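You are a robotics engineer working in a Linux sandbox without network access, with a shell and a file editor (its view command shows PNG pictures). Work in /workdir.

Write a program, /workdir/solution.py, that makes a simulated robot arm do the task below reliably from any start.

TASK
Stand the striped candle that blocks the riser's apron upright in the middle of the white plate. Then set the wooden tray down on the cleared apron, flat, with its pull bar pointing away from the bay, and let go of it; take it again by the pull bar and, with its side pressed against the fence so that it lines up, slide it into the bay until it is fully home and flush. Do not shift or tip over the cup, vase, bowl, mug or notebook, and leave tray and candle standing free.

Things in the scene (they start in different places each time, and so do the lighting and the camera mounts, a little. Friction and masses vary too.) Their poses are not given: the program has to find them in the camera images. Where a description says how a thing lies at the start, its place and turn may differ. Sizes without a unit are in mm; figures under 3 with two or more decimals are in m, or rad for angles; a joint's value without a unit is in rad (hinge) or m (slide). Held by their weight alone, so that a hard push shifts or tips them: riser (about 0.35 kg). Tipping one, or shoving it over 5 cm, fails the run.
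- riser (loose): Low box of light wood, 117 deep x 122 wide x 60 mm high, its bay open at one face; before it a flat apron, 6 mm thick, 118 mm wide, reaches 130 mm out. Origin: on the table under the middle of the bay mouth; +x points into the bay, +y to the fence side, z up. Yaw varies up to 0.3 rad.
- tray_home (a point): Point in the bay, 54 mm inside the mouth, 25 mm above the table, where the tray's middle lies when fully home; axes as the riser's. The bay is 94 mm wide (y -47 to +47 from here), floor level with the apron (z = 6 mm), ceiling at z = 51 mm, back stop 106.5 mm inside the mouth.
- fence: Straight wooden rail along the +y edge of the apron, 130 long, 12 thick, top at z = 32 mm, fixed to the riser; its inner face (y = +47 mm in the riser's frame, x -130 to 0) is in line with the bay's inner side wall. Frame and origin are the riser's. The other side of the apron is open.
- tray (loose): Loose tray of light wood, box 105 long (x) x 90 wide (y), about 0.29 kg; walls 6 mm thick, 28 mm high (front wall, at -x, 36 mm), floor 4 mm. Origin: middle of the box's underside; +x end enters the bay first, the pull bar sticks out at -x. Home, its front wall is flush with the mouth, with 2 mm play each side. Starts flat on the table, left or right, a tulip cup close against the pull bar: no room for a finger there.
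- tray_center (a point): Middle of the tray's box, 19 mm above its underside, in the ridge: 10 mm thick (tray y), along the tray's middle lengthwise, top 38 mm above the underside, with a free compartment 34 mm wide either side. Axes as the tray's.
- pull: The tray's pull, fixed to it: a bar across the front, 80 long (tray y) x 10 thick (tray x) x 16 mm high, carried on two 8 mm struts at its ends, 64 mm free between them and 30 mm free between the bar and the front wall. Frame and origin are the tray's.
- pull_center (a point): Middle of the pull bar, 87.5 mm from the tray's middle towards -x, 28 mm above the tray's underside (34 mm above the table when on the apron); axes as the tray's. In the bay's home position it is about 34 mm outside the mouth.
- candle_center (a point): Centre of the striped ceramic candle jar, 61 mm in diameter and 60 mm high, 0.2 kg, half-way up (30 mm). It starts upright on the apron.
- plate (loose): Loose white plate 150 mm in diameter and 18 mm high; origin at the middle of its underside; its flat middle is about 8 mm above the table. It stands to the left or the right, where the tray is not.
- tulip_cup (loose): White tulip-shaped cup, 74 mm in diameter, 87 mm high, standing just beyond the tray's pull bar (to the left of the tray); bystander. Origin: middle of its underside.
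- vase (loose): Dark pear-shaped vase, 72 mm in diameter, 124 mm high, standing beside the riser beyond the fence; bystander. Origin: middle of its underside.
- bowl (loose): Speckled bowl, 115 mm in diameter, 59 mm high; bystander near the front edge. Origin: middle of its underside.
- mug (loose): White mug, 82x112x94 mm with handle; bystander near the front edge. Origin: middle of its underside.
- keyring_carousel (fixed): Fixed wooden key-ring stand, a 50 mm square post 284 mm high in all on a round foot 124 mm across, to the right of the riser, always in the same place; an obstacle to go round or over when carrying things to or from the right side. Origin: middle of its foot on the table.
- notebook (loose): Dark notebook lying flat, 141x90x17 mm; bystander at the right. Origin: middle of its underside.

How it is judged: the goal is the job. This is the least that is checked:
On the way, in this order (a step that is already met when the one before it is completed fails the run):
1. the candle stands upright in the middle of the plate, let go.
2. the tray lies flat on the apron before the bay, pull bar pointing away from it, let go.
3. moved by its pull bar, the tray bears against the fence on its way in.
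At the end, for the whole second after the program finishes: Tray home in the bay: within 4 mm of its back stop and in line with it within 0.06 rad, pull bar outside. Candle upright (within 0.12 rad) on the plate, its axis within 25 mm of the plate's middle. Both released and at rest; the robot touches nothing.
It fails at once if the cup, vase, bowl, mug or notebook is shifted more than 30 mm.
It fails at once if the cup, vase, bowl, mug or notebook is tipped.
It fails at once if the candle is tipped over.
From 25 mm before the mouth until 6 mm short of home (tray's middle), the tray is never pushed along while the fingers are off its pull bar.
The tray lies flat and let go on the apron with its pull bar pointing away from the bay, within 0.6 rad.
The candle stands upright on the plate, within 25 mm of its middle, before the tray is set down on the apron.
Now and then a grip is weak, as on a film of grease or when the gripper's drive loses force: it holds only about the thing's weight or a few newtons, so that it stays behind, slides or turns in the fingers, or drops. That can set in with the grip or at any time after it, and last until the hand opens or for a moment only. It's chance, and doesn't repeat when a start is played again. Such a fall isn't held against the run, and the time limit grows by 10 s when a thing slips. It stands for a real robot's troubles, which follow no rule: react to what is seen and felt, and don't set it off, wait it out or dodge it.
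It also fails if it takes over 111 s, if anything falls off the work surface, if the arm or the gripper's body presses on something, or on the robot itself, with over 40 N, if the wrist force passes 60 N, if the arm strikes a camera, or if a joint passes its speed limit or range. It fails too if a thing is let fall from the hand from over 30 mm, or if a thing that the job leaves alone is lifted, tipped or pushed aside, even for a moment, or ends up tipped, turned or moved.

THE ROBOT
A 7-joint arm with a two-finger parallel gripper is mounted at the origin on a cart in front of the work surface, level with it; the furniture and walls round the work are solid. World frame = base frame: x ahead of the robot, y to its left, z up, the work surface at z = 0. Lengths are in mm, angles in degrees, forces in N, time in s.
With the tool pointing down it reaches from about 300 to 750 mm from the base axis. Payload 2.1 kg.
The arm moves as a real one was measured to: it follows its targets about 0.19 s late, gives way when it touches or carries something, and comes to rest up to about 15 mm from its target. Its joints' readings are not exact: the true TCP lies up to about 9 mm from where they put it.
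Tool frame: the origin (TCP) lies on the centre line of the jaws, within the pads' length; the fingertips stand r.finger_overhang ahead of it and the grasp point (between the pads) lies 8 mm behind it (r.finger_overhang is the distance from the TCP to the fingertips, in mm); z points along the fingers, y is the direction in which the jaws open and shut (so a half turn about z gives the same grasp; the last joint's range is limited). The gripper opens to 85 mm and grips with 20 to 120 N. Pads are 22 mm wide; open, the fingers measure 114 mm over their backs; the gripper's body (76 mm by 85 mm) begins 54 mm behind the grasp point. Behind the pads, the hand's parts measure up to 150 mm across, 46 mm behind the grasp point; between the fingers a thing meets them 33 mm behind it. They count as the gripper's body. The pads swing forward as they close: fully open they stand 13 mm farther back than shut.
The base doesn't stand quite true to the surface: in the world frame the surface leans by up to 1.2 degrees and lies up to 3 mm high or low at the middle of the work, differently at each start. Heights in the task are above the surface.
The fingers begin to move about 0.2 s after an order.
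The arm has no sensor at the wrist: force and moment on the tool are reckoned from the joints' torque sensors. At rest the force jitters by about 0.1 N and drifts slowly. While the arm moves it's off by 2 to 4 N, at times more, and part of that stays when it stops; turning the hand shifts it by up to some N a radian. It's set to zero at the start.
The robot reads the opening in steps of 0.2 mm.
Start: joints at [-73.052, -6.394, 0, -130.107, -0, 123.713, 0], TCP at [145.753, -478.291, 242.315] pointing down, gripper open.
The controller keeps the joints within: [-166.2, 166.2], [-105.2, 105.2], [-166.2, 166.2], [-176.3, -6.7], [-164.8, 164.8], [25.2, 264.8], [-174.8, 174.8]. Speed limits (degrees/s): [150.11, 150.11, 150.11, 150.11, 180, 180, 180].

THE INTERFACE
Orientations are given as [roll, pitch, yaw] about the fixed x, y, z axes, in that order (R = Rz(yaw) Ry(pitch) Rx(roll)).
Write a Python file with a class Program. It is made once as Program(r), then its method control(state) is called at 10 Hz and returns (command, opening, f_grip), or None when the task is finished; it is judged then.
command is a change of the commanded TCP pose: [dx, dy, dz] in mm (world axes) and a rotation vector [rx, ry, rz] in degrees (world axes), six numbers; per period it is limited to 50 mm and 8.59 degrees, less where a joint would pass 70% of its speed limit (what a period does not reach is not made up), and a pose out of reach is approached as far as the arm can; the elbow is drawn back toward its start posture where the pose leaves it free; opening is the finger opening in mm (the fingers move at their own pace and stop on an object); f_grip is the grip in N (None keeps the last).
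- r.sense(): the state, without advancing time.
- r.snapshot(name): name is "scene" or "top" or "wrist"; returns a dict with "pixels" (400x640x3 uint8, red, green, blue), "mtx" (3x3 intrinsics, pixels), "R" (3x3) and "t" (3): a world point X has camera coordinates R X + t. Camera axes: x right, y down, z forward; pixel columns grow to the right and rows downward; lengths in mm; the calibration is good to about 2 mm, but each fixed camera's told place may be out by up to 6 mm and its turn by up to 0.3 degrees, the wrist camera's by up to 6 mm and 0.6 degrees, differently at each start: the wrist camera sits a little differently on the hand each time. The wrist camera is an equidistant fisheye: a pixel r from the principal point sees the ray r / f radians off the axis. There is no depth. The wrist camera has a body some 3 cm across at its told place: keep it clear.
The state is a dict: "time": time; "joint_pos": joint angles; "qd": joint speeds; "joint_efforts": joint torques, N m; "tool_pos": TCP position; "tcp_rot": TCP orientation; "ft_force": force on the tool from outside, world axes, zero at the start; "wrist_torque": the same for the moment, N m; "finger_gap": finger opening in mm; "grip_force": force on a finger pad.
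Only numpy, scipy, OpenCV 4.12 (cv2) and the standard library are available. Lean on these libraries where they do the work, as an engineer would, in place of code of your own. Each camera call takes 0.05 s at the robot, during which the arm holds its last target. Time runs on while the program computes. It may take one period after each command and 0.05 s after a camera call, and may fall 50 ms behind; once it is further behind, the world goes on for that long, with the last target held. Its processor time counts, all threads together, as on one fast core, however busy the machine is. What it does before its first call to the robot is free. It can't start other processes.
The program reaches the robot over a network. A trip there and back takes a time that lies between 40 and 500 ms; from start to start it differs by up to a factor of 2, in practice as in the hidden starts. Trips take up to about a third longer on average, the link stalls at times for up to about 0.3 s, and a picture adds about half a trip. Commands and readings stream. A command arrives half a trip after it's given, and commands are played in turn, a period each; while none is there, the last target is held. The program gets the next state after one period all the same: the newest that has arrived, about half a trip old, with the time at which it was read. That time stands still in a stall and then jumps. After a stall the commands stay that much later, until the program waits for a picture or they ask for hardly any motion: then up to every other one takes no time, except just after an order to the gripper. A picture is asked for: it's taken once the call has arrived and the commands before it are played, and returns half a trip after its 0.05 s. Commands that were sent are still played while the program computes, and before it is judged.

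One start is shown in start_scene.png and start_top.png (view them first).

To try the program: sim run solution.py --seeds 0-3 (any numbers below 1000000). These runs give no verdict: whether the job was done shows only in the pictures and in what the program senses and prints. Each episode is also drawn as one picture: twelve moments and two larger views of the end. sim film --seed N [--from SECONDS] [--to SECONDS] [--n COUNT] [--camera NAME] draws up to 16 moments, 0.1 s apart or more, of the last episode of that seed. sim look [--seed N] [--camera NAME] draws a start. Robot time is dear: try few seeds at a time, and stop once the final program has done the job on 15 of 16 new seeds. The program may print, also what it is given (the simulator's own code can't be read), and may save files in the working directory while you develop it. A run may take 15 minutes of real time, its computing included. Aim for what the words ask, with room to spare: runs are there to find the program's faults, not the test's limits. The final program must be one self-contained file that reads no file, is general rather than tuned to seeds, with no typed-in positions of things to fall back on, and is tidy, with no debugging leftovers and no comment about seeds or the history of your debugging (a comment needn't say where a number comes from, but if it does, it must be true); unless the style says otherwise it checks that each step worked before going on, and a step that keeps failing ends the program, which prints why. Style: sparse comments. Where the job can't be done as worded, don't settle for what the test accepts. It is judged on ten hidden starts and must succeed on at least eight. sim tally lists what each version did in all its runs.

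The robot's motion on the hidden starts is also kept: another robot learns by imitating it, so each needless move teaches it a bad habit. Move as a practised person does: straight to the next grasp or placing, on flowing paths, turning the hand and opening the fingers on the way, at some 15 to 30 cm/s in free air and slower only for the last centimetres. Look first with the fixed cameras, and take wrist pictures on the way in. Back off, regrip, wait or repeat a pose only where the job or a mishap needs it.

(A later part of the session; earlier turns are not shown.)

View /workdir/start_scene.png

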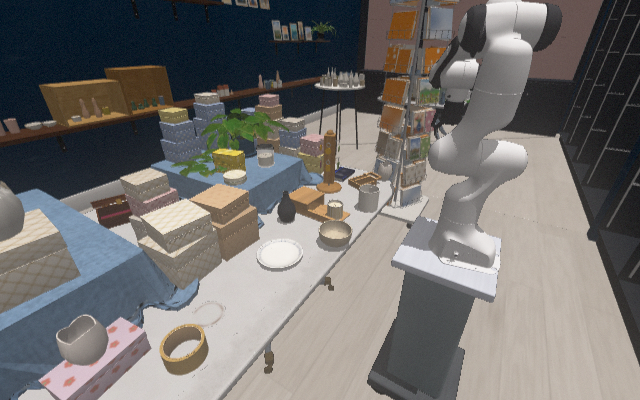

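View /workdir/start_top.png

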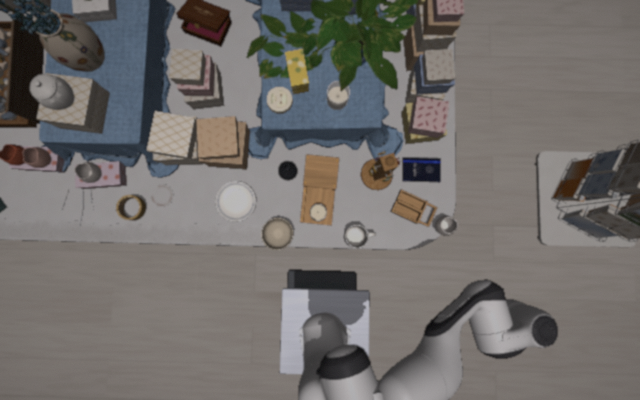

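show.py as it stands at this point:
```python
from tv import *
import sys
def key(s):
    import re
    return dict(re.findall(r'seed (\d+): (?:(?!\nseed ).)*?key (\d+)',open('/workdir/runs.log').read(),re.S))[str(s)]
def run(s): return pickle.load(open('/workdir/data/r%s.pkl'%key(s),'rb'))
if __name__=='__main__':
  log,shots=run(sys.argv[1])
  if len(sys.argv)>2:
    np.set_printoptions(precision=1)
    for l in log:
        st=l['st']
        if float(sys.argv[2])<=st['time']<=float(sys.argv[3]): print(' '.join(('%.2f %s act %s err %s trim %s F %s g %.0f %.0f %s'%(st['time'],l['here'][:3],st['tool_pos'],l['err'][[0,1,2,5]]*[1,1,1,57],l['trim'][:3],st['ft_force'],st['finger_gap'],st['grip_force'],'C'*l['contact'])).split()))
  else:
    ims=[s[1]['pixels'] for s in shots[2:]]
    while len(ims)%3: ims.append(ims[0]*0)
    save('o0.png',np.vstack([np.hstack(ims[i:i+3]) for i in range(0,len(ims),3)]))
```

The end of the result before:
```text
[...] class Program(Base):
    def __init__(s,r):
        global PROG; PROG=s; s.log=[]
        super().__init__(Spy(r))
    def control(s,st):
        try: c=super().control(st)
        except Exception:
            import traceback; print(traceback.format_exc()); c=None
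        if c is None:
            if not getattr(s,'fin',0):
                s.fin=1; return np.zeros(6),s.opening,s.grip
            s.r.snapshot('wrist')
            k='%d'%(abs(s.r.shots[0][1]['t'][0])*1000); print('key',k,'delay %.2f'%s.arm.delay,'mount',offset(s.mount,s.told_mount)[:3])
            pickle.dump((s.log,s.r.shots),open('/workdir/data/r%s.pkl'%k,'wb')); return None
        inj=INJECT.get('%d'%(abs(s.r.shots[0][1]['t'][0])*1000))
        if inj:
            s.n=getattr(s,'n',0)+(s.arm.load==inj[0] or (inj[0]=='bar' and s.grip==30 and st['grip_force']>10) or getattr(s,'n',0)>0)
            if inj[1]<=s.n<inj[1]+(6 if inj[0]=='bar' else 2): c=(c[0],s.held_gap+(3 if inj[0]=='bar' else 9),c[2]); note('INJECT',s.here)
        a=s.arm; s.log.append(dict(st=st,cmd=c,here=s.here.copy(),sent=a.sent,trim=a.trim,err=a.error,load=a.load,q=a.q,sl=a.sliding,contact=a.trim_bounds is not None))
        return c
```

```bash
cd /workdir && python3 show.py 132 25 31; echo; python3 show.py 125 18.3 20.5; grep -A22 "seed 132" runs.log | tail -30; grep -A22 "seed 107" runs.log | tail -30
```

```bash
cd /workdir && python3 show.py 107; sim tally
```

```text
25.03 [401.8 -57.2 36.7] act [400.3 -62.7 36.7] err [ 0.5 -0.1 -0.1 -0. ] trim [ 0.4 -1.1 -1.2] F [-1.3 -1.2 2.1] g 9 32 C
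25.17 [403. -54.2 36.7] act [400.3 -62.7 36.7] err [ 0.6 0.1 -0.1 -0. ] trim [ 0.5 -1.1 -1.2] F [-1.2 -1.5 1.9] g 9 32 C
25.24 [405.4 -52.2 36.7] act [400.3 -62.5 36.7] err [ 0.7 0.8 -0.1 -0. ] trim [ 0.5 -1.1 -1.2] F [-0.9 -2. 1.1] g 9 32 C
25.29 [408.2 -51.1 36.7] act [400.4 -62. 36.7] err [ 1. 2.6 -0.1 0. ] trim [ 0.6 -1. -1.2] F [-0.7 -2.5 -0.1] g 9 32 C
25.48 [410.2 -50.6 36.7] act [401.7 -56.9 36.7] err [ 0.5 0.6 -0. -0.2] trim [ 0.5 -1. -1.2] F [-0.2 -2.1 -0.7] g 9 32 C
25.57 [410.7 -50.5 36.7] act [403.8 -53.6 36.7] err [-0.1 -0. -0. -0.3] trim [ 0.5 -1. -1.2] F [-0.4 -1.2 0.6] g 9 32 C
25.68 [411.4 -50.4 36.7] act [406.6 -52.1 36.7] err [-0.8 0.8 -0. -0.2] trim [ 0.5 -1. -1.2] F [-1.6 -2.1 0.5] g 9 32 C
26.14 [414.5 -49.6 36.8] act [411.5 -51.3 36.7] err [-0.8 0.8 0. -0.2] trim [ 0.4 -0.9 -1.2] F [-1.3 -1.8 -0.1] g 9 32 C
26.25 [420.7 -48.1 36.8] act [411.5 -51.3 36.7] err [-0.8 0.8 -0. -0.2] trim [ 0.4 -0.9 -1.2] F [-1.3 -1.8 0. ] g 9 32 C
26.32 [428.3 -46.3 36.9] act [411.6 -51.3 36.8] err [-0.7 0.8 -0. -0.2] trim [ 0.3 -0.8 -1.2] F [-1.8 -2. 0.1] g 9 32 C
26.43 [436. -44.5 36.9] act [413.6 -50.9 36.8] err [-1.4 0.7 -0. -0.2] trim [ 0.3 -0.7 -1.2] F [-1.7 -1.6 -0.3] g 9 32 C
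26.52 [443.7 -42.6 36.9] act [417.9 -50. 36.8] err [-1.6 0.8 0. -0.2] trim [ 0.3 -0.6 -1.2] F [-0.9 -1.2 0.6] g 9 32 C
26.63 [451.4 -40.8 37. ] act [426. -48.2 36.8] err [-3.2 0.6 0. -0.2] trim [ 0.3 -0.6 -1.2] F [-1.3 -0.8 -0.4] g 9 32 C
26.75 [459.2 -38.9 37. ] act [434.8 -46.4 36.8] err [-4.4 0.6 0. -0.2] trim [ 0.3 -0.5 -1.2] F [-1. -1.1 -0.7] g 9 32 C
26.84 [466.9 -37.1 37.1] act [441.5 -44.8 36.9] err [-3.4 0.9 0. -0.1] trim [ 0.3 -0.4 -1.2] F [-0.7 -1.5 -0.4] g 9 32 C
26.92 [474.6 -35.2 37.1] act [447.1 -43.6 36.9] err [-1.2 1.5 0.1 -0.1] trim [ 0.3 -0.4 -1.2] F [-0.9 -1.8 0.1] g 9 32 C
27.00 [482.4 -33.4 37.2] act [453.4 -42.1 36.9] err [ 0.2 1.8 0.1 -0.1] trim [ 0.3 -0.3 -1.2] F [-0.7 -1.9 0.8] g 9 32 C
27.00 [490.1 -31.5 37.2] act [453.4 -42.1 36.9] err [ 8. 3.7 0.1 -0.1] trim [ 0.3 -0.3 -1.2] F [-0.7 -1.9 0.8] g 9 32 C
27.25 [497.8 -29.6 37.3] act [472.5 -37.7 37. ] err [-3.4 1.2 0.1 -0. ] trim [ 0.3 -0.2 -1.2] F [-1.9 -1.4 0.9] g 9 32 C
27.33 [505.3 -27.9 37.3] act [477.6 -36.6 37. ] err [-0.8 1.9 0.2 -0. ] trim [ 0.3 -0.1 -1.2] F [-0.8 -0.4 1.8] g 9 32 C
27.43 [511.1 -26.5 37.4] act [481.3 -35.9 37. ] err [ 3.2 3. 0.2 -0. ] trim [ 0.3 0. -1.2] F [-0.8 -1.4 0.7] g 9 32 C
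27.50 [514.5 -25.6 37.4] act [484.7 -35.1 37.1] err [ 7.5 4.1 0.2 -0. ] trim [ 0.3 0.1 -1.2] F [-1.2 -2.4 -0.4] g 9 32 C
27.65 [516.7 -25.1 37.4] act [494.1 -33. 37.2] err [ 5.7 3.8 0.1 -0. ] trim [ 0.2 0.2 -1.2] F [-1.1 -2.2 0.4] g 9 32 C
27.74 [518.6 -24.7 37.4] act [500.9 -31.5 37.2] err [5.9 4. 0.1 0. ] trim [ 0.2 0.4 -1.2] F [-0.8 -2.4 -1.2] g 9 32 C
27.83 [519.7 -24.4 37.4] act [507.4 -30.1 37.2] err [4.6 3.8 0.2 0. ] trim [ 0.2 0.7 -1.2] F [-1. -1.9 -0. ] g 9 32 C
27.94 [520. -24.3 37.4] act [513. -28.6 37.2] err [ 2.1 3.1 0.2 -0. ] trim [ 0.3 1.1 -1.2] F [-0.1 -1.8 0.2] g 9 32 C
28.04 [520. -24.3 37.4] act [516. -27.6 37.2] err [ 1.3 2.6 0.2 -0. ] trim [ 0.3 1.3 -1.2] F [-0.8 -1.9 -0.2] g 9 32 C
28.14 [520. -24.3 37.4] act [517.7 -26.8 37.3] err [ 1.2 2.2 0.2 -0.1] trim [ 0.4 1.6 -1.2] F [-1.2 -1.8 -0.5] g 9 32 C
28.24 [520. -24.3 37.4] act [519. -26.3 37.3] err [ 0.8 1.9 0.1 -0.1] trim [ 0.4 1.8 -1.2] F [-1. -1.7 -0.5] g 9 32 C
28.29 [520. -24.3 37.4] act [519.3 -26. 37.3] err [ 0.7 1.7 0.2 -0.1] trim [ 0.5 1.9 -1.2] F [-1.2 -1.4 0.2] g 9 32 C
28.29 [520. -24.3 37.4] act [519.3 -26. 37.3] err [ 0.2 0.2 0.2 -0.1] trim [ 0.5 1.9 -1.2] F [-1.2 -1.4 0.2] g 9 32 C
29.00 [520. -24.3 37.4] act [519.8 -24.5 37.3] err [ 0.2 0.2 0.2 -0.1] trim [ 0.5 1.9 -1.2] F [-1.3 -1.9 0.1] g 9 32 C
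29.09 [520. -24.3 37.4] act [519.8 -24.5 37.3] err [ 0.2 0.2 0.2 -0.1] trim [ 0.5 1.9 -1.2] F [-1.3 -2. 0.2] g 9 32 C
29.20 [520. -24.3 38. ] act [519.8 -24.5 37.3] err [ 0.2 0.2 0.1 -0.1] trim [ 0.5 1.9 -1.2] F [-1.3 -2. 0.1] g 9 32
29.28 [520. -24.3 40.7] act [519.8 -24.5 37.3] err [ 0.2 0.2 0.2 -0.1] trim [ 0.5 1.9 -1.2] F [-0.7 -1.1 0.7] g 13 0
29.35 [520. -24.3 47.3] act [520.2 -23.8 37.4] err [-0.1 -0.5 -0. -0.1] trim [ 0.5 1.9 -1.2] F [-0.9 -0. 0.1] g 21 0
29.50 [520. -24.3 58.2] act [520.9 -22.4 37.9] err [-0.9 -1.9 -0.3 -0.3] trim [ 0.4 1.5 -1.2] F [-0.9 -0.8 0.5] g 22 0
29.57 [520. -24.3 72.4] act [521.3 -22.2 38.1] err [-1.3 -2.1 0.6 -0.3] trim [ 0.2 1.3 -1.2] F [-0.9 -1. 0.2] g 22 0
29.70 [520. -24.3 86.6] act [522. -22.3 41.8] err [-2. -2. 0.7 -0.3] trim [ 0.1 1.2 -1.2] F [ 0.3 -0.2 -0.1] g 22 0
29.79 [520. -24.3 97.6] act [522.6 -22.3 49.1] err [-2.6 -2. 1.2 -0.3] trim [ 0.1 1.2 -1.2] F [-0.3 -1. -1.3] g 22 0
29.88 [520. -24.3 104.1] act [523. -22.3 60. ] err [-3. -2. 2.2 -0.3] trim [-0. 1.1 -1.2] F [ 0.1 0. -0.9] g 22 0
29.99 [520. -24.3 106.9] act [522.9 -22.3 75.8] err [-2.9 -2. 0.6 -0.3] trim [-0.1 1.1 -1.2] F [ 0.2 -0.4 0.4] g 22 0
30.10 [520. -24.3 107.4] act [522.2 -22.3 90.6] err [-2.1 -2. -0.9 -0.3] trim [-0.1 1. -1.2] F [ 0.5 -1.1 0.3] g 22 0

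18.37 [491.6 24. 133.8] act [445.5 -57.1 133.4] err [2.2 2.4 1. 0. ] trim [-1. -1.8 -2.2] F [-3.4 0.6 -4.3] g 8 73
18.46 [502. 37.4 131.7] act [454.1 -38.3 134.3] err [2.5 4.5 0.1 0.1] trim [-1. -1.8 -2.2] F [-3.3 -0. -3.5] g 8 73
18.57 [509.1 46. 126. ] act [466.9 -15.8 134.8] err [ 0.2 2.2 -0.4 -0. ] trim [-1. -1.8 -2.2] F [-2.9 0.6 -3.6] g 8 73
18.68 [512.9 50.5 115.2] act [480.8 6. 134.6] err [-2. -0.3 -0.3 -0.3] trim [-1.1 -1.8 -2.2] F [-2.3 1.2 -3.5] g 8 73
18.78 [514.4 52.2 98.5] act [494.3 25.4 133.6] err [-3.3 -2.4 0.3 -0.4] trim [-1.1 -1.8 -2.2] F [-2.4 1.7 -3.7] g 8 73
18.88 [514.8 52.6 78.6] act [503.9 38.3 131.4] err [-2.5 -1.7 0.5 -0.4] trim [-1.1 -1.8 -2.2] F [-0.5 2. -2. ] g 8 73
18.93 [514.8 52.6 60.4] act [507.9 44.3 128.6] err [ 0.8 1.3 -2.2 -0.2] trim [-1.1 -1.8 -2.2] F [-1.3 2.2 -2.2] g 8 73
19.07 [514.8 52.6 47. ] act [512.5 51.6 116.6] err [ 0.2 -1.4 -0.9 -0.3] trim [-1.1 -1.8 -2.3] F [-1.8 1.4 -2.2] g 8 73
19.18 [514.8 52.6 38.7] act [513.9 52.8 100.1] err [ 0.4 -0.7 -0.6 -0.2] trim [-1.1 -1.8 -2.3] F [-2.2 1.4 -2.2] g 8 73
19.26 [514.8 52.6 34. ] act [514.7 52.2 84.3] err [-0. 0.3 -4.6 -0.2] trim [-1.1 -1.8 -2.3] F [-1.3 0.5 -2.6] g 8 73
19.36 [514.8 52.6 30.4] act [514.5 51.2 64.7] err [ 0.3 1.4 -3.3 -0.2] trim [-1.1 -1.8 -2.3] F [-2.1 1. -3.7] g 8 73
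19.48 [514.8 52.6 27. ] act [513.1 50.8 45.1] err [ 1.7 1.8 2.6 -0.2] trim [-1. -1.8 -2.3] F [-2.9 1.2 -3.8] g 8 73
19.57 [514.8 52.6 23.5] act [512.7 51. 36.9] err [ 2.1 1.6 2.3 -0.2] trim [-0.9 -1.7 -2.3] F [-2.5 1.3 -4. ] g 8 73 C
19.68 [514.8 52.6 35.9] act [512.6 51.4 31.1] err [ 2.2 1.2 4.8 -0.2] trim [-0.9 -1.7 -2.3] F [-6.4 0.2 7.4] g 8 75
19.76 [514.8 52.6 35.9] act [514.3 51.6 31.5] err [ 0.5 1.1 4.4 -0.2] trim [-0.9 -1.7 -2.3] F [-2. 0.6 -0.6] g 8 73
19.88 [514.8 52.6 35.9] act [515. 51.5 31.1] err [-0.2 1.1 4.9 -0.2] trim [-0.9 -1.7 -2.3] F [-4.1 0.8 2.4] g 8 74
19.96 [514.8 52.6 36.6] act [515.5 51.5 31. ] err [-0.7 1.1 4.9 -0.2] trim [-0.9 -1.7 -2.3] F [-4.4 0.5 5.1] g 8 74
20.08 [514.8 52.6 39.9] act [515.7 51.6 31.1] err [-0.9 1. 4.8 -0.2] trim [-0.9 -1.7 -2.3] F [-2.4 0.5 -0.7] g 8 73
20.18 [514.7 52.6 47.8] act [515. 51.7 31.3] err [-0.2 0.9 4.7 -0. ] trim [-0.9 -1.7 -2.3] F [-1.7 0.5 -0.5] g 14 0
20.23 [514.4 52.7 59.4] act [514.8 51.6 31.9] err [-0. 1. 4.1 0. ] trim [-0.9 -1.7 -2.3] F [-1.4 0.6 -0.1] g 23 0
20.35 [513.4 52.9 70.7] act [515.1 51.4 33.8] err [-0.3 1.2 2.8 0. ] trim [-0.9 -1.5 -1.8] F [-2.4 0.9 -1.7] g 25 0
20.48 [511.7 53.2 78. ] act [515.6 51. 38.3] err [-0.8 1.6 1.4 0.1] trim [-1. -1.3 -1.9] F [-2.6 1.3 -0.9] g 25 0
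seed 132: ran (32.01 s, 0.38 s of it while the program computed)
  peaks (forces smoothed over 0.04 s; joint_speed as a share of its limit): {'wrist_N': 20.35, 'joint_speed': 0.39}
  printed:
    4.0 riser 1.0 [553.35 -21.66   0.54  -0.01  -0.19  13.18] [-1.58 -1.81  0.54]
    4.0 candle 0.95 [-2.5  1.4  0. ]
    5.4 take [ 0.84 -0.6   1.06] 0.3
    6.0 closed 59.41 54.35 [ 0.69  1.38 -0.34]
    6.0 carry [ 475.48 -181.21   95.54    0.23] [ 446.48 -173.72   71.04    0.23]
    8.5 plate 1.0 [-6. -4.  4.]
    9.8 landed False [-0.47  1.08 -1.27] [-1.15 -1.71 -2.28 -1.87 -0.92 -1.33 -1.58  4.81]
    10.4 plate 0.98 [0.  0.7 0. ]
    10.4 stands 0.84 [ 0.7 -0.7  8. ] 84.87
    14.3 tray 0.99 [504.18 351.07  -1.97  -0.14  -0.97   2.01] [ 4.93  0.38 -2.52 -0.14 -0.97 -0.67]
    15.7 take [3.26 0.1  1.02] 0.54
    16.3 closed 8.69 69.02 [0.68 1.61 0.28]
    16.3 carry [464.44 151.32 138.54   0.13] [483.28 152.24  20.05   0.13]
    20.2 landed False [-1.25  1.75  1.19] [-1.45 -2.07 -3.45 -3.13 -3.37 -2.56 -2.71  2.94]
    23.2 apron 0.99 0.87 [551.86 -20.7    0.62  -0.05  -0.35  13.13] tray [-68.92  -6.77   5.97  -0.06] hand [-155.97   -5.65   85.88  -89.89]
    24.3 take [1.29 0.02 0.36] 0.57
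    24.9 closed 9.11 32.14 [ 0.92 -0.03  0.05]
    26.0 apron 0.99 0.89 [551.74 -19.12   0.64  -0.07  -0.4   13.17] tray [-55.9    1.79   5.99   0.2 ] hand [-143.86    0.6    37.1   -89.42]
    28.9 apron 0.92 0.0 [552.66 -18.14   0.52  -0.22  -0.31  13.28] tray [54.  2.  6. -0.] hand [-33.29   1.11  36.92 -89.58]
    key 7925 delay 2.72 mount [0.6  2.21 1.67]
--
seed 132 drawn, picture: /workdir/pics/film_48_132.png
6 run
  peaks (forces smoothed over 0.04 s; joint_speed as a share of its limit): {'wrist_N': 11.61, 'joint_speed': 0.48}
  printed:
    3.9 riser 1.0 [509.58 -45.11  -1.59  -0.03   0.08   8.7 ] [-0.18 -0.18 -1.59]
    3.9 candle 0.79 [ 0.  -2.5  0. ]
    5.2 take [ -0.86   0.33 -10.33] 0.56
    6.0 closed 59.2 54.67 [ 0.62  0.94 -0.24]
    6.0 carry [ 452.93 -189.37  152.41    0.14] [ 491.32 -208.67   68.91    0.14]
    9.4 plate 0.97 [ 2.6 -5.3  4. ]
    10.6 landed False [-0.71  2.21  1.12] [-0.91 -0.62 -1.31 -1.98 -1.39 -1.44 -1.62 14.92]
    11.3 plate 0.96 [0.  1.3 0. ]
    11.3 stands 0.89 [-0.7  0.5  8. ] 85.08
    15.9 tray 0.94 [ 411.6   451.93   -4.54    0.     -0.2  -114.52] [ 6.51  3.88 -2.94  0.   -0.2   0.49]
    17.8 take [0.89 2.9  0.35] 0.29
    18.4 closed 8.69 69.43 [ 0.41  0.13 -0.1 ]
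    18.4 carry [413.84 202.23 136.41  -0.94] [423.04 199.75  17.97  -0.91]
    22.9 landed False [-0.37  3.71  4.07] [-0.77 -2.24 -2.27 -3.42 -2.52 -2.44 -1.86  8.57]
    25.9 apron 0.97 0.6 [509.73 -41.26  -1.67  -0.03   0.23   8.9 ] tray [-66.15  -5.81   6.    -0.2 ] hand [-159.37   -9.38   85.63  -90.38]
    26.9 take [ 1.45 -1.07  1.91] 1.17
    27.4 closed 9.11 32.78 [ 0.97 -0.65  0.11]
    28.6 apron 1.0 0.89 [509.74 -40.31  -1.66  -0.04   0.2    8.75] tray [-56.39   0.04   6.     0.38] hand [-144.46   -0.53   37.01  -89.24]
    30.9 apron 0.89 0.0 [511.32 -40.41  -1.85  -0.12   0.33   9.34] tray [54.  2.  6.  0.] hand [-34.75   1.87  36.47 -90.14]
    key 56153 delay 2.33 mount [-1.15  1.59 -2.52]
--
seed 107 drawn, picture: /workdir/pics/film_48_107.png
seed 113 drawn, picture: /workdir/pics/film_48_113.png
seed 123 drawn, picture: /workdir/pics/film_48_123.png
seed 125 drawn, picture: /workdir/pics/film_48_125.png
seed 129 drawn, picture: /workdir/pics/film_48_129.png
seed 132 drawn, picture: /workdir/pics/film_48_132.png
6 run
```

```text
version 1, grab.py: 2 runs, on seeds 0-1; peak wrist force 0 N, highest fall 0 mm, largest shift of a thing to be left alone 0 mm
version 2, grab.py: 16 runs, on seeds 0-15; peak wrist force 0 N, highest fall 0 mm, largest shift of a thing to be left alone 0 mm
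version 3, probe.py: 3 runs, on seeds 0-2; peak wrist force 1 N, highest fall 0 mm, largest shift of a thing to be left alone 0 mm
version 4, dev.py: 1 runs, on seeds 0; peak wrist force 26 N, highest fall 0 mm, largest shift of a thing to be left alone 0 mm
version 5, dev.py: 4 runs, on seeds 1-4; peak wrist force 10 N, highest fall 0 mm, largest shift of a thing to be left alone 0 mm
version 6, dev.py: 6 runs, on seeds 3-8; peak wrist force 11 N, highest fall 0 mm, largest shift of a thing to be left alone 0 mm
version 7, dev.py: 5 runs, on seeds 9-13; peak wrist force 10 N, highest fall 84 mm, largest shift of a thing to be left alone 37 mm
version 8, dev.py: 5 runs, on seeds 1,9,11,14-15; peak wrist force 10 N, highest fall 86 mm, largest shift of a thing to be left alone 0 mm
version 9, dev.py: 6 runs, on seeds 107,113,123,125,129,132; peak wrist force 20 N, highest fall 0 mm, largest shift of a thing to be left alone 0 mm
The program as it stands hasn't run.
```

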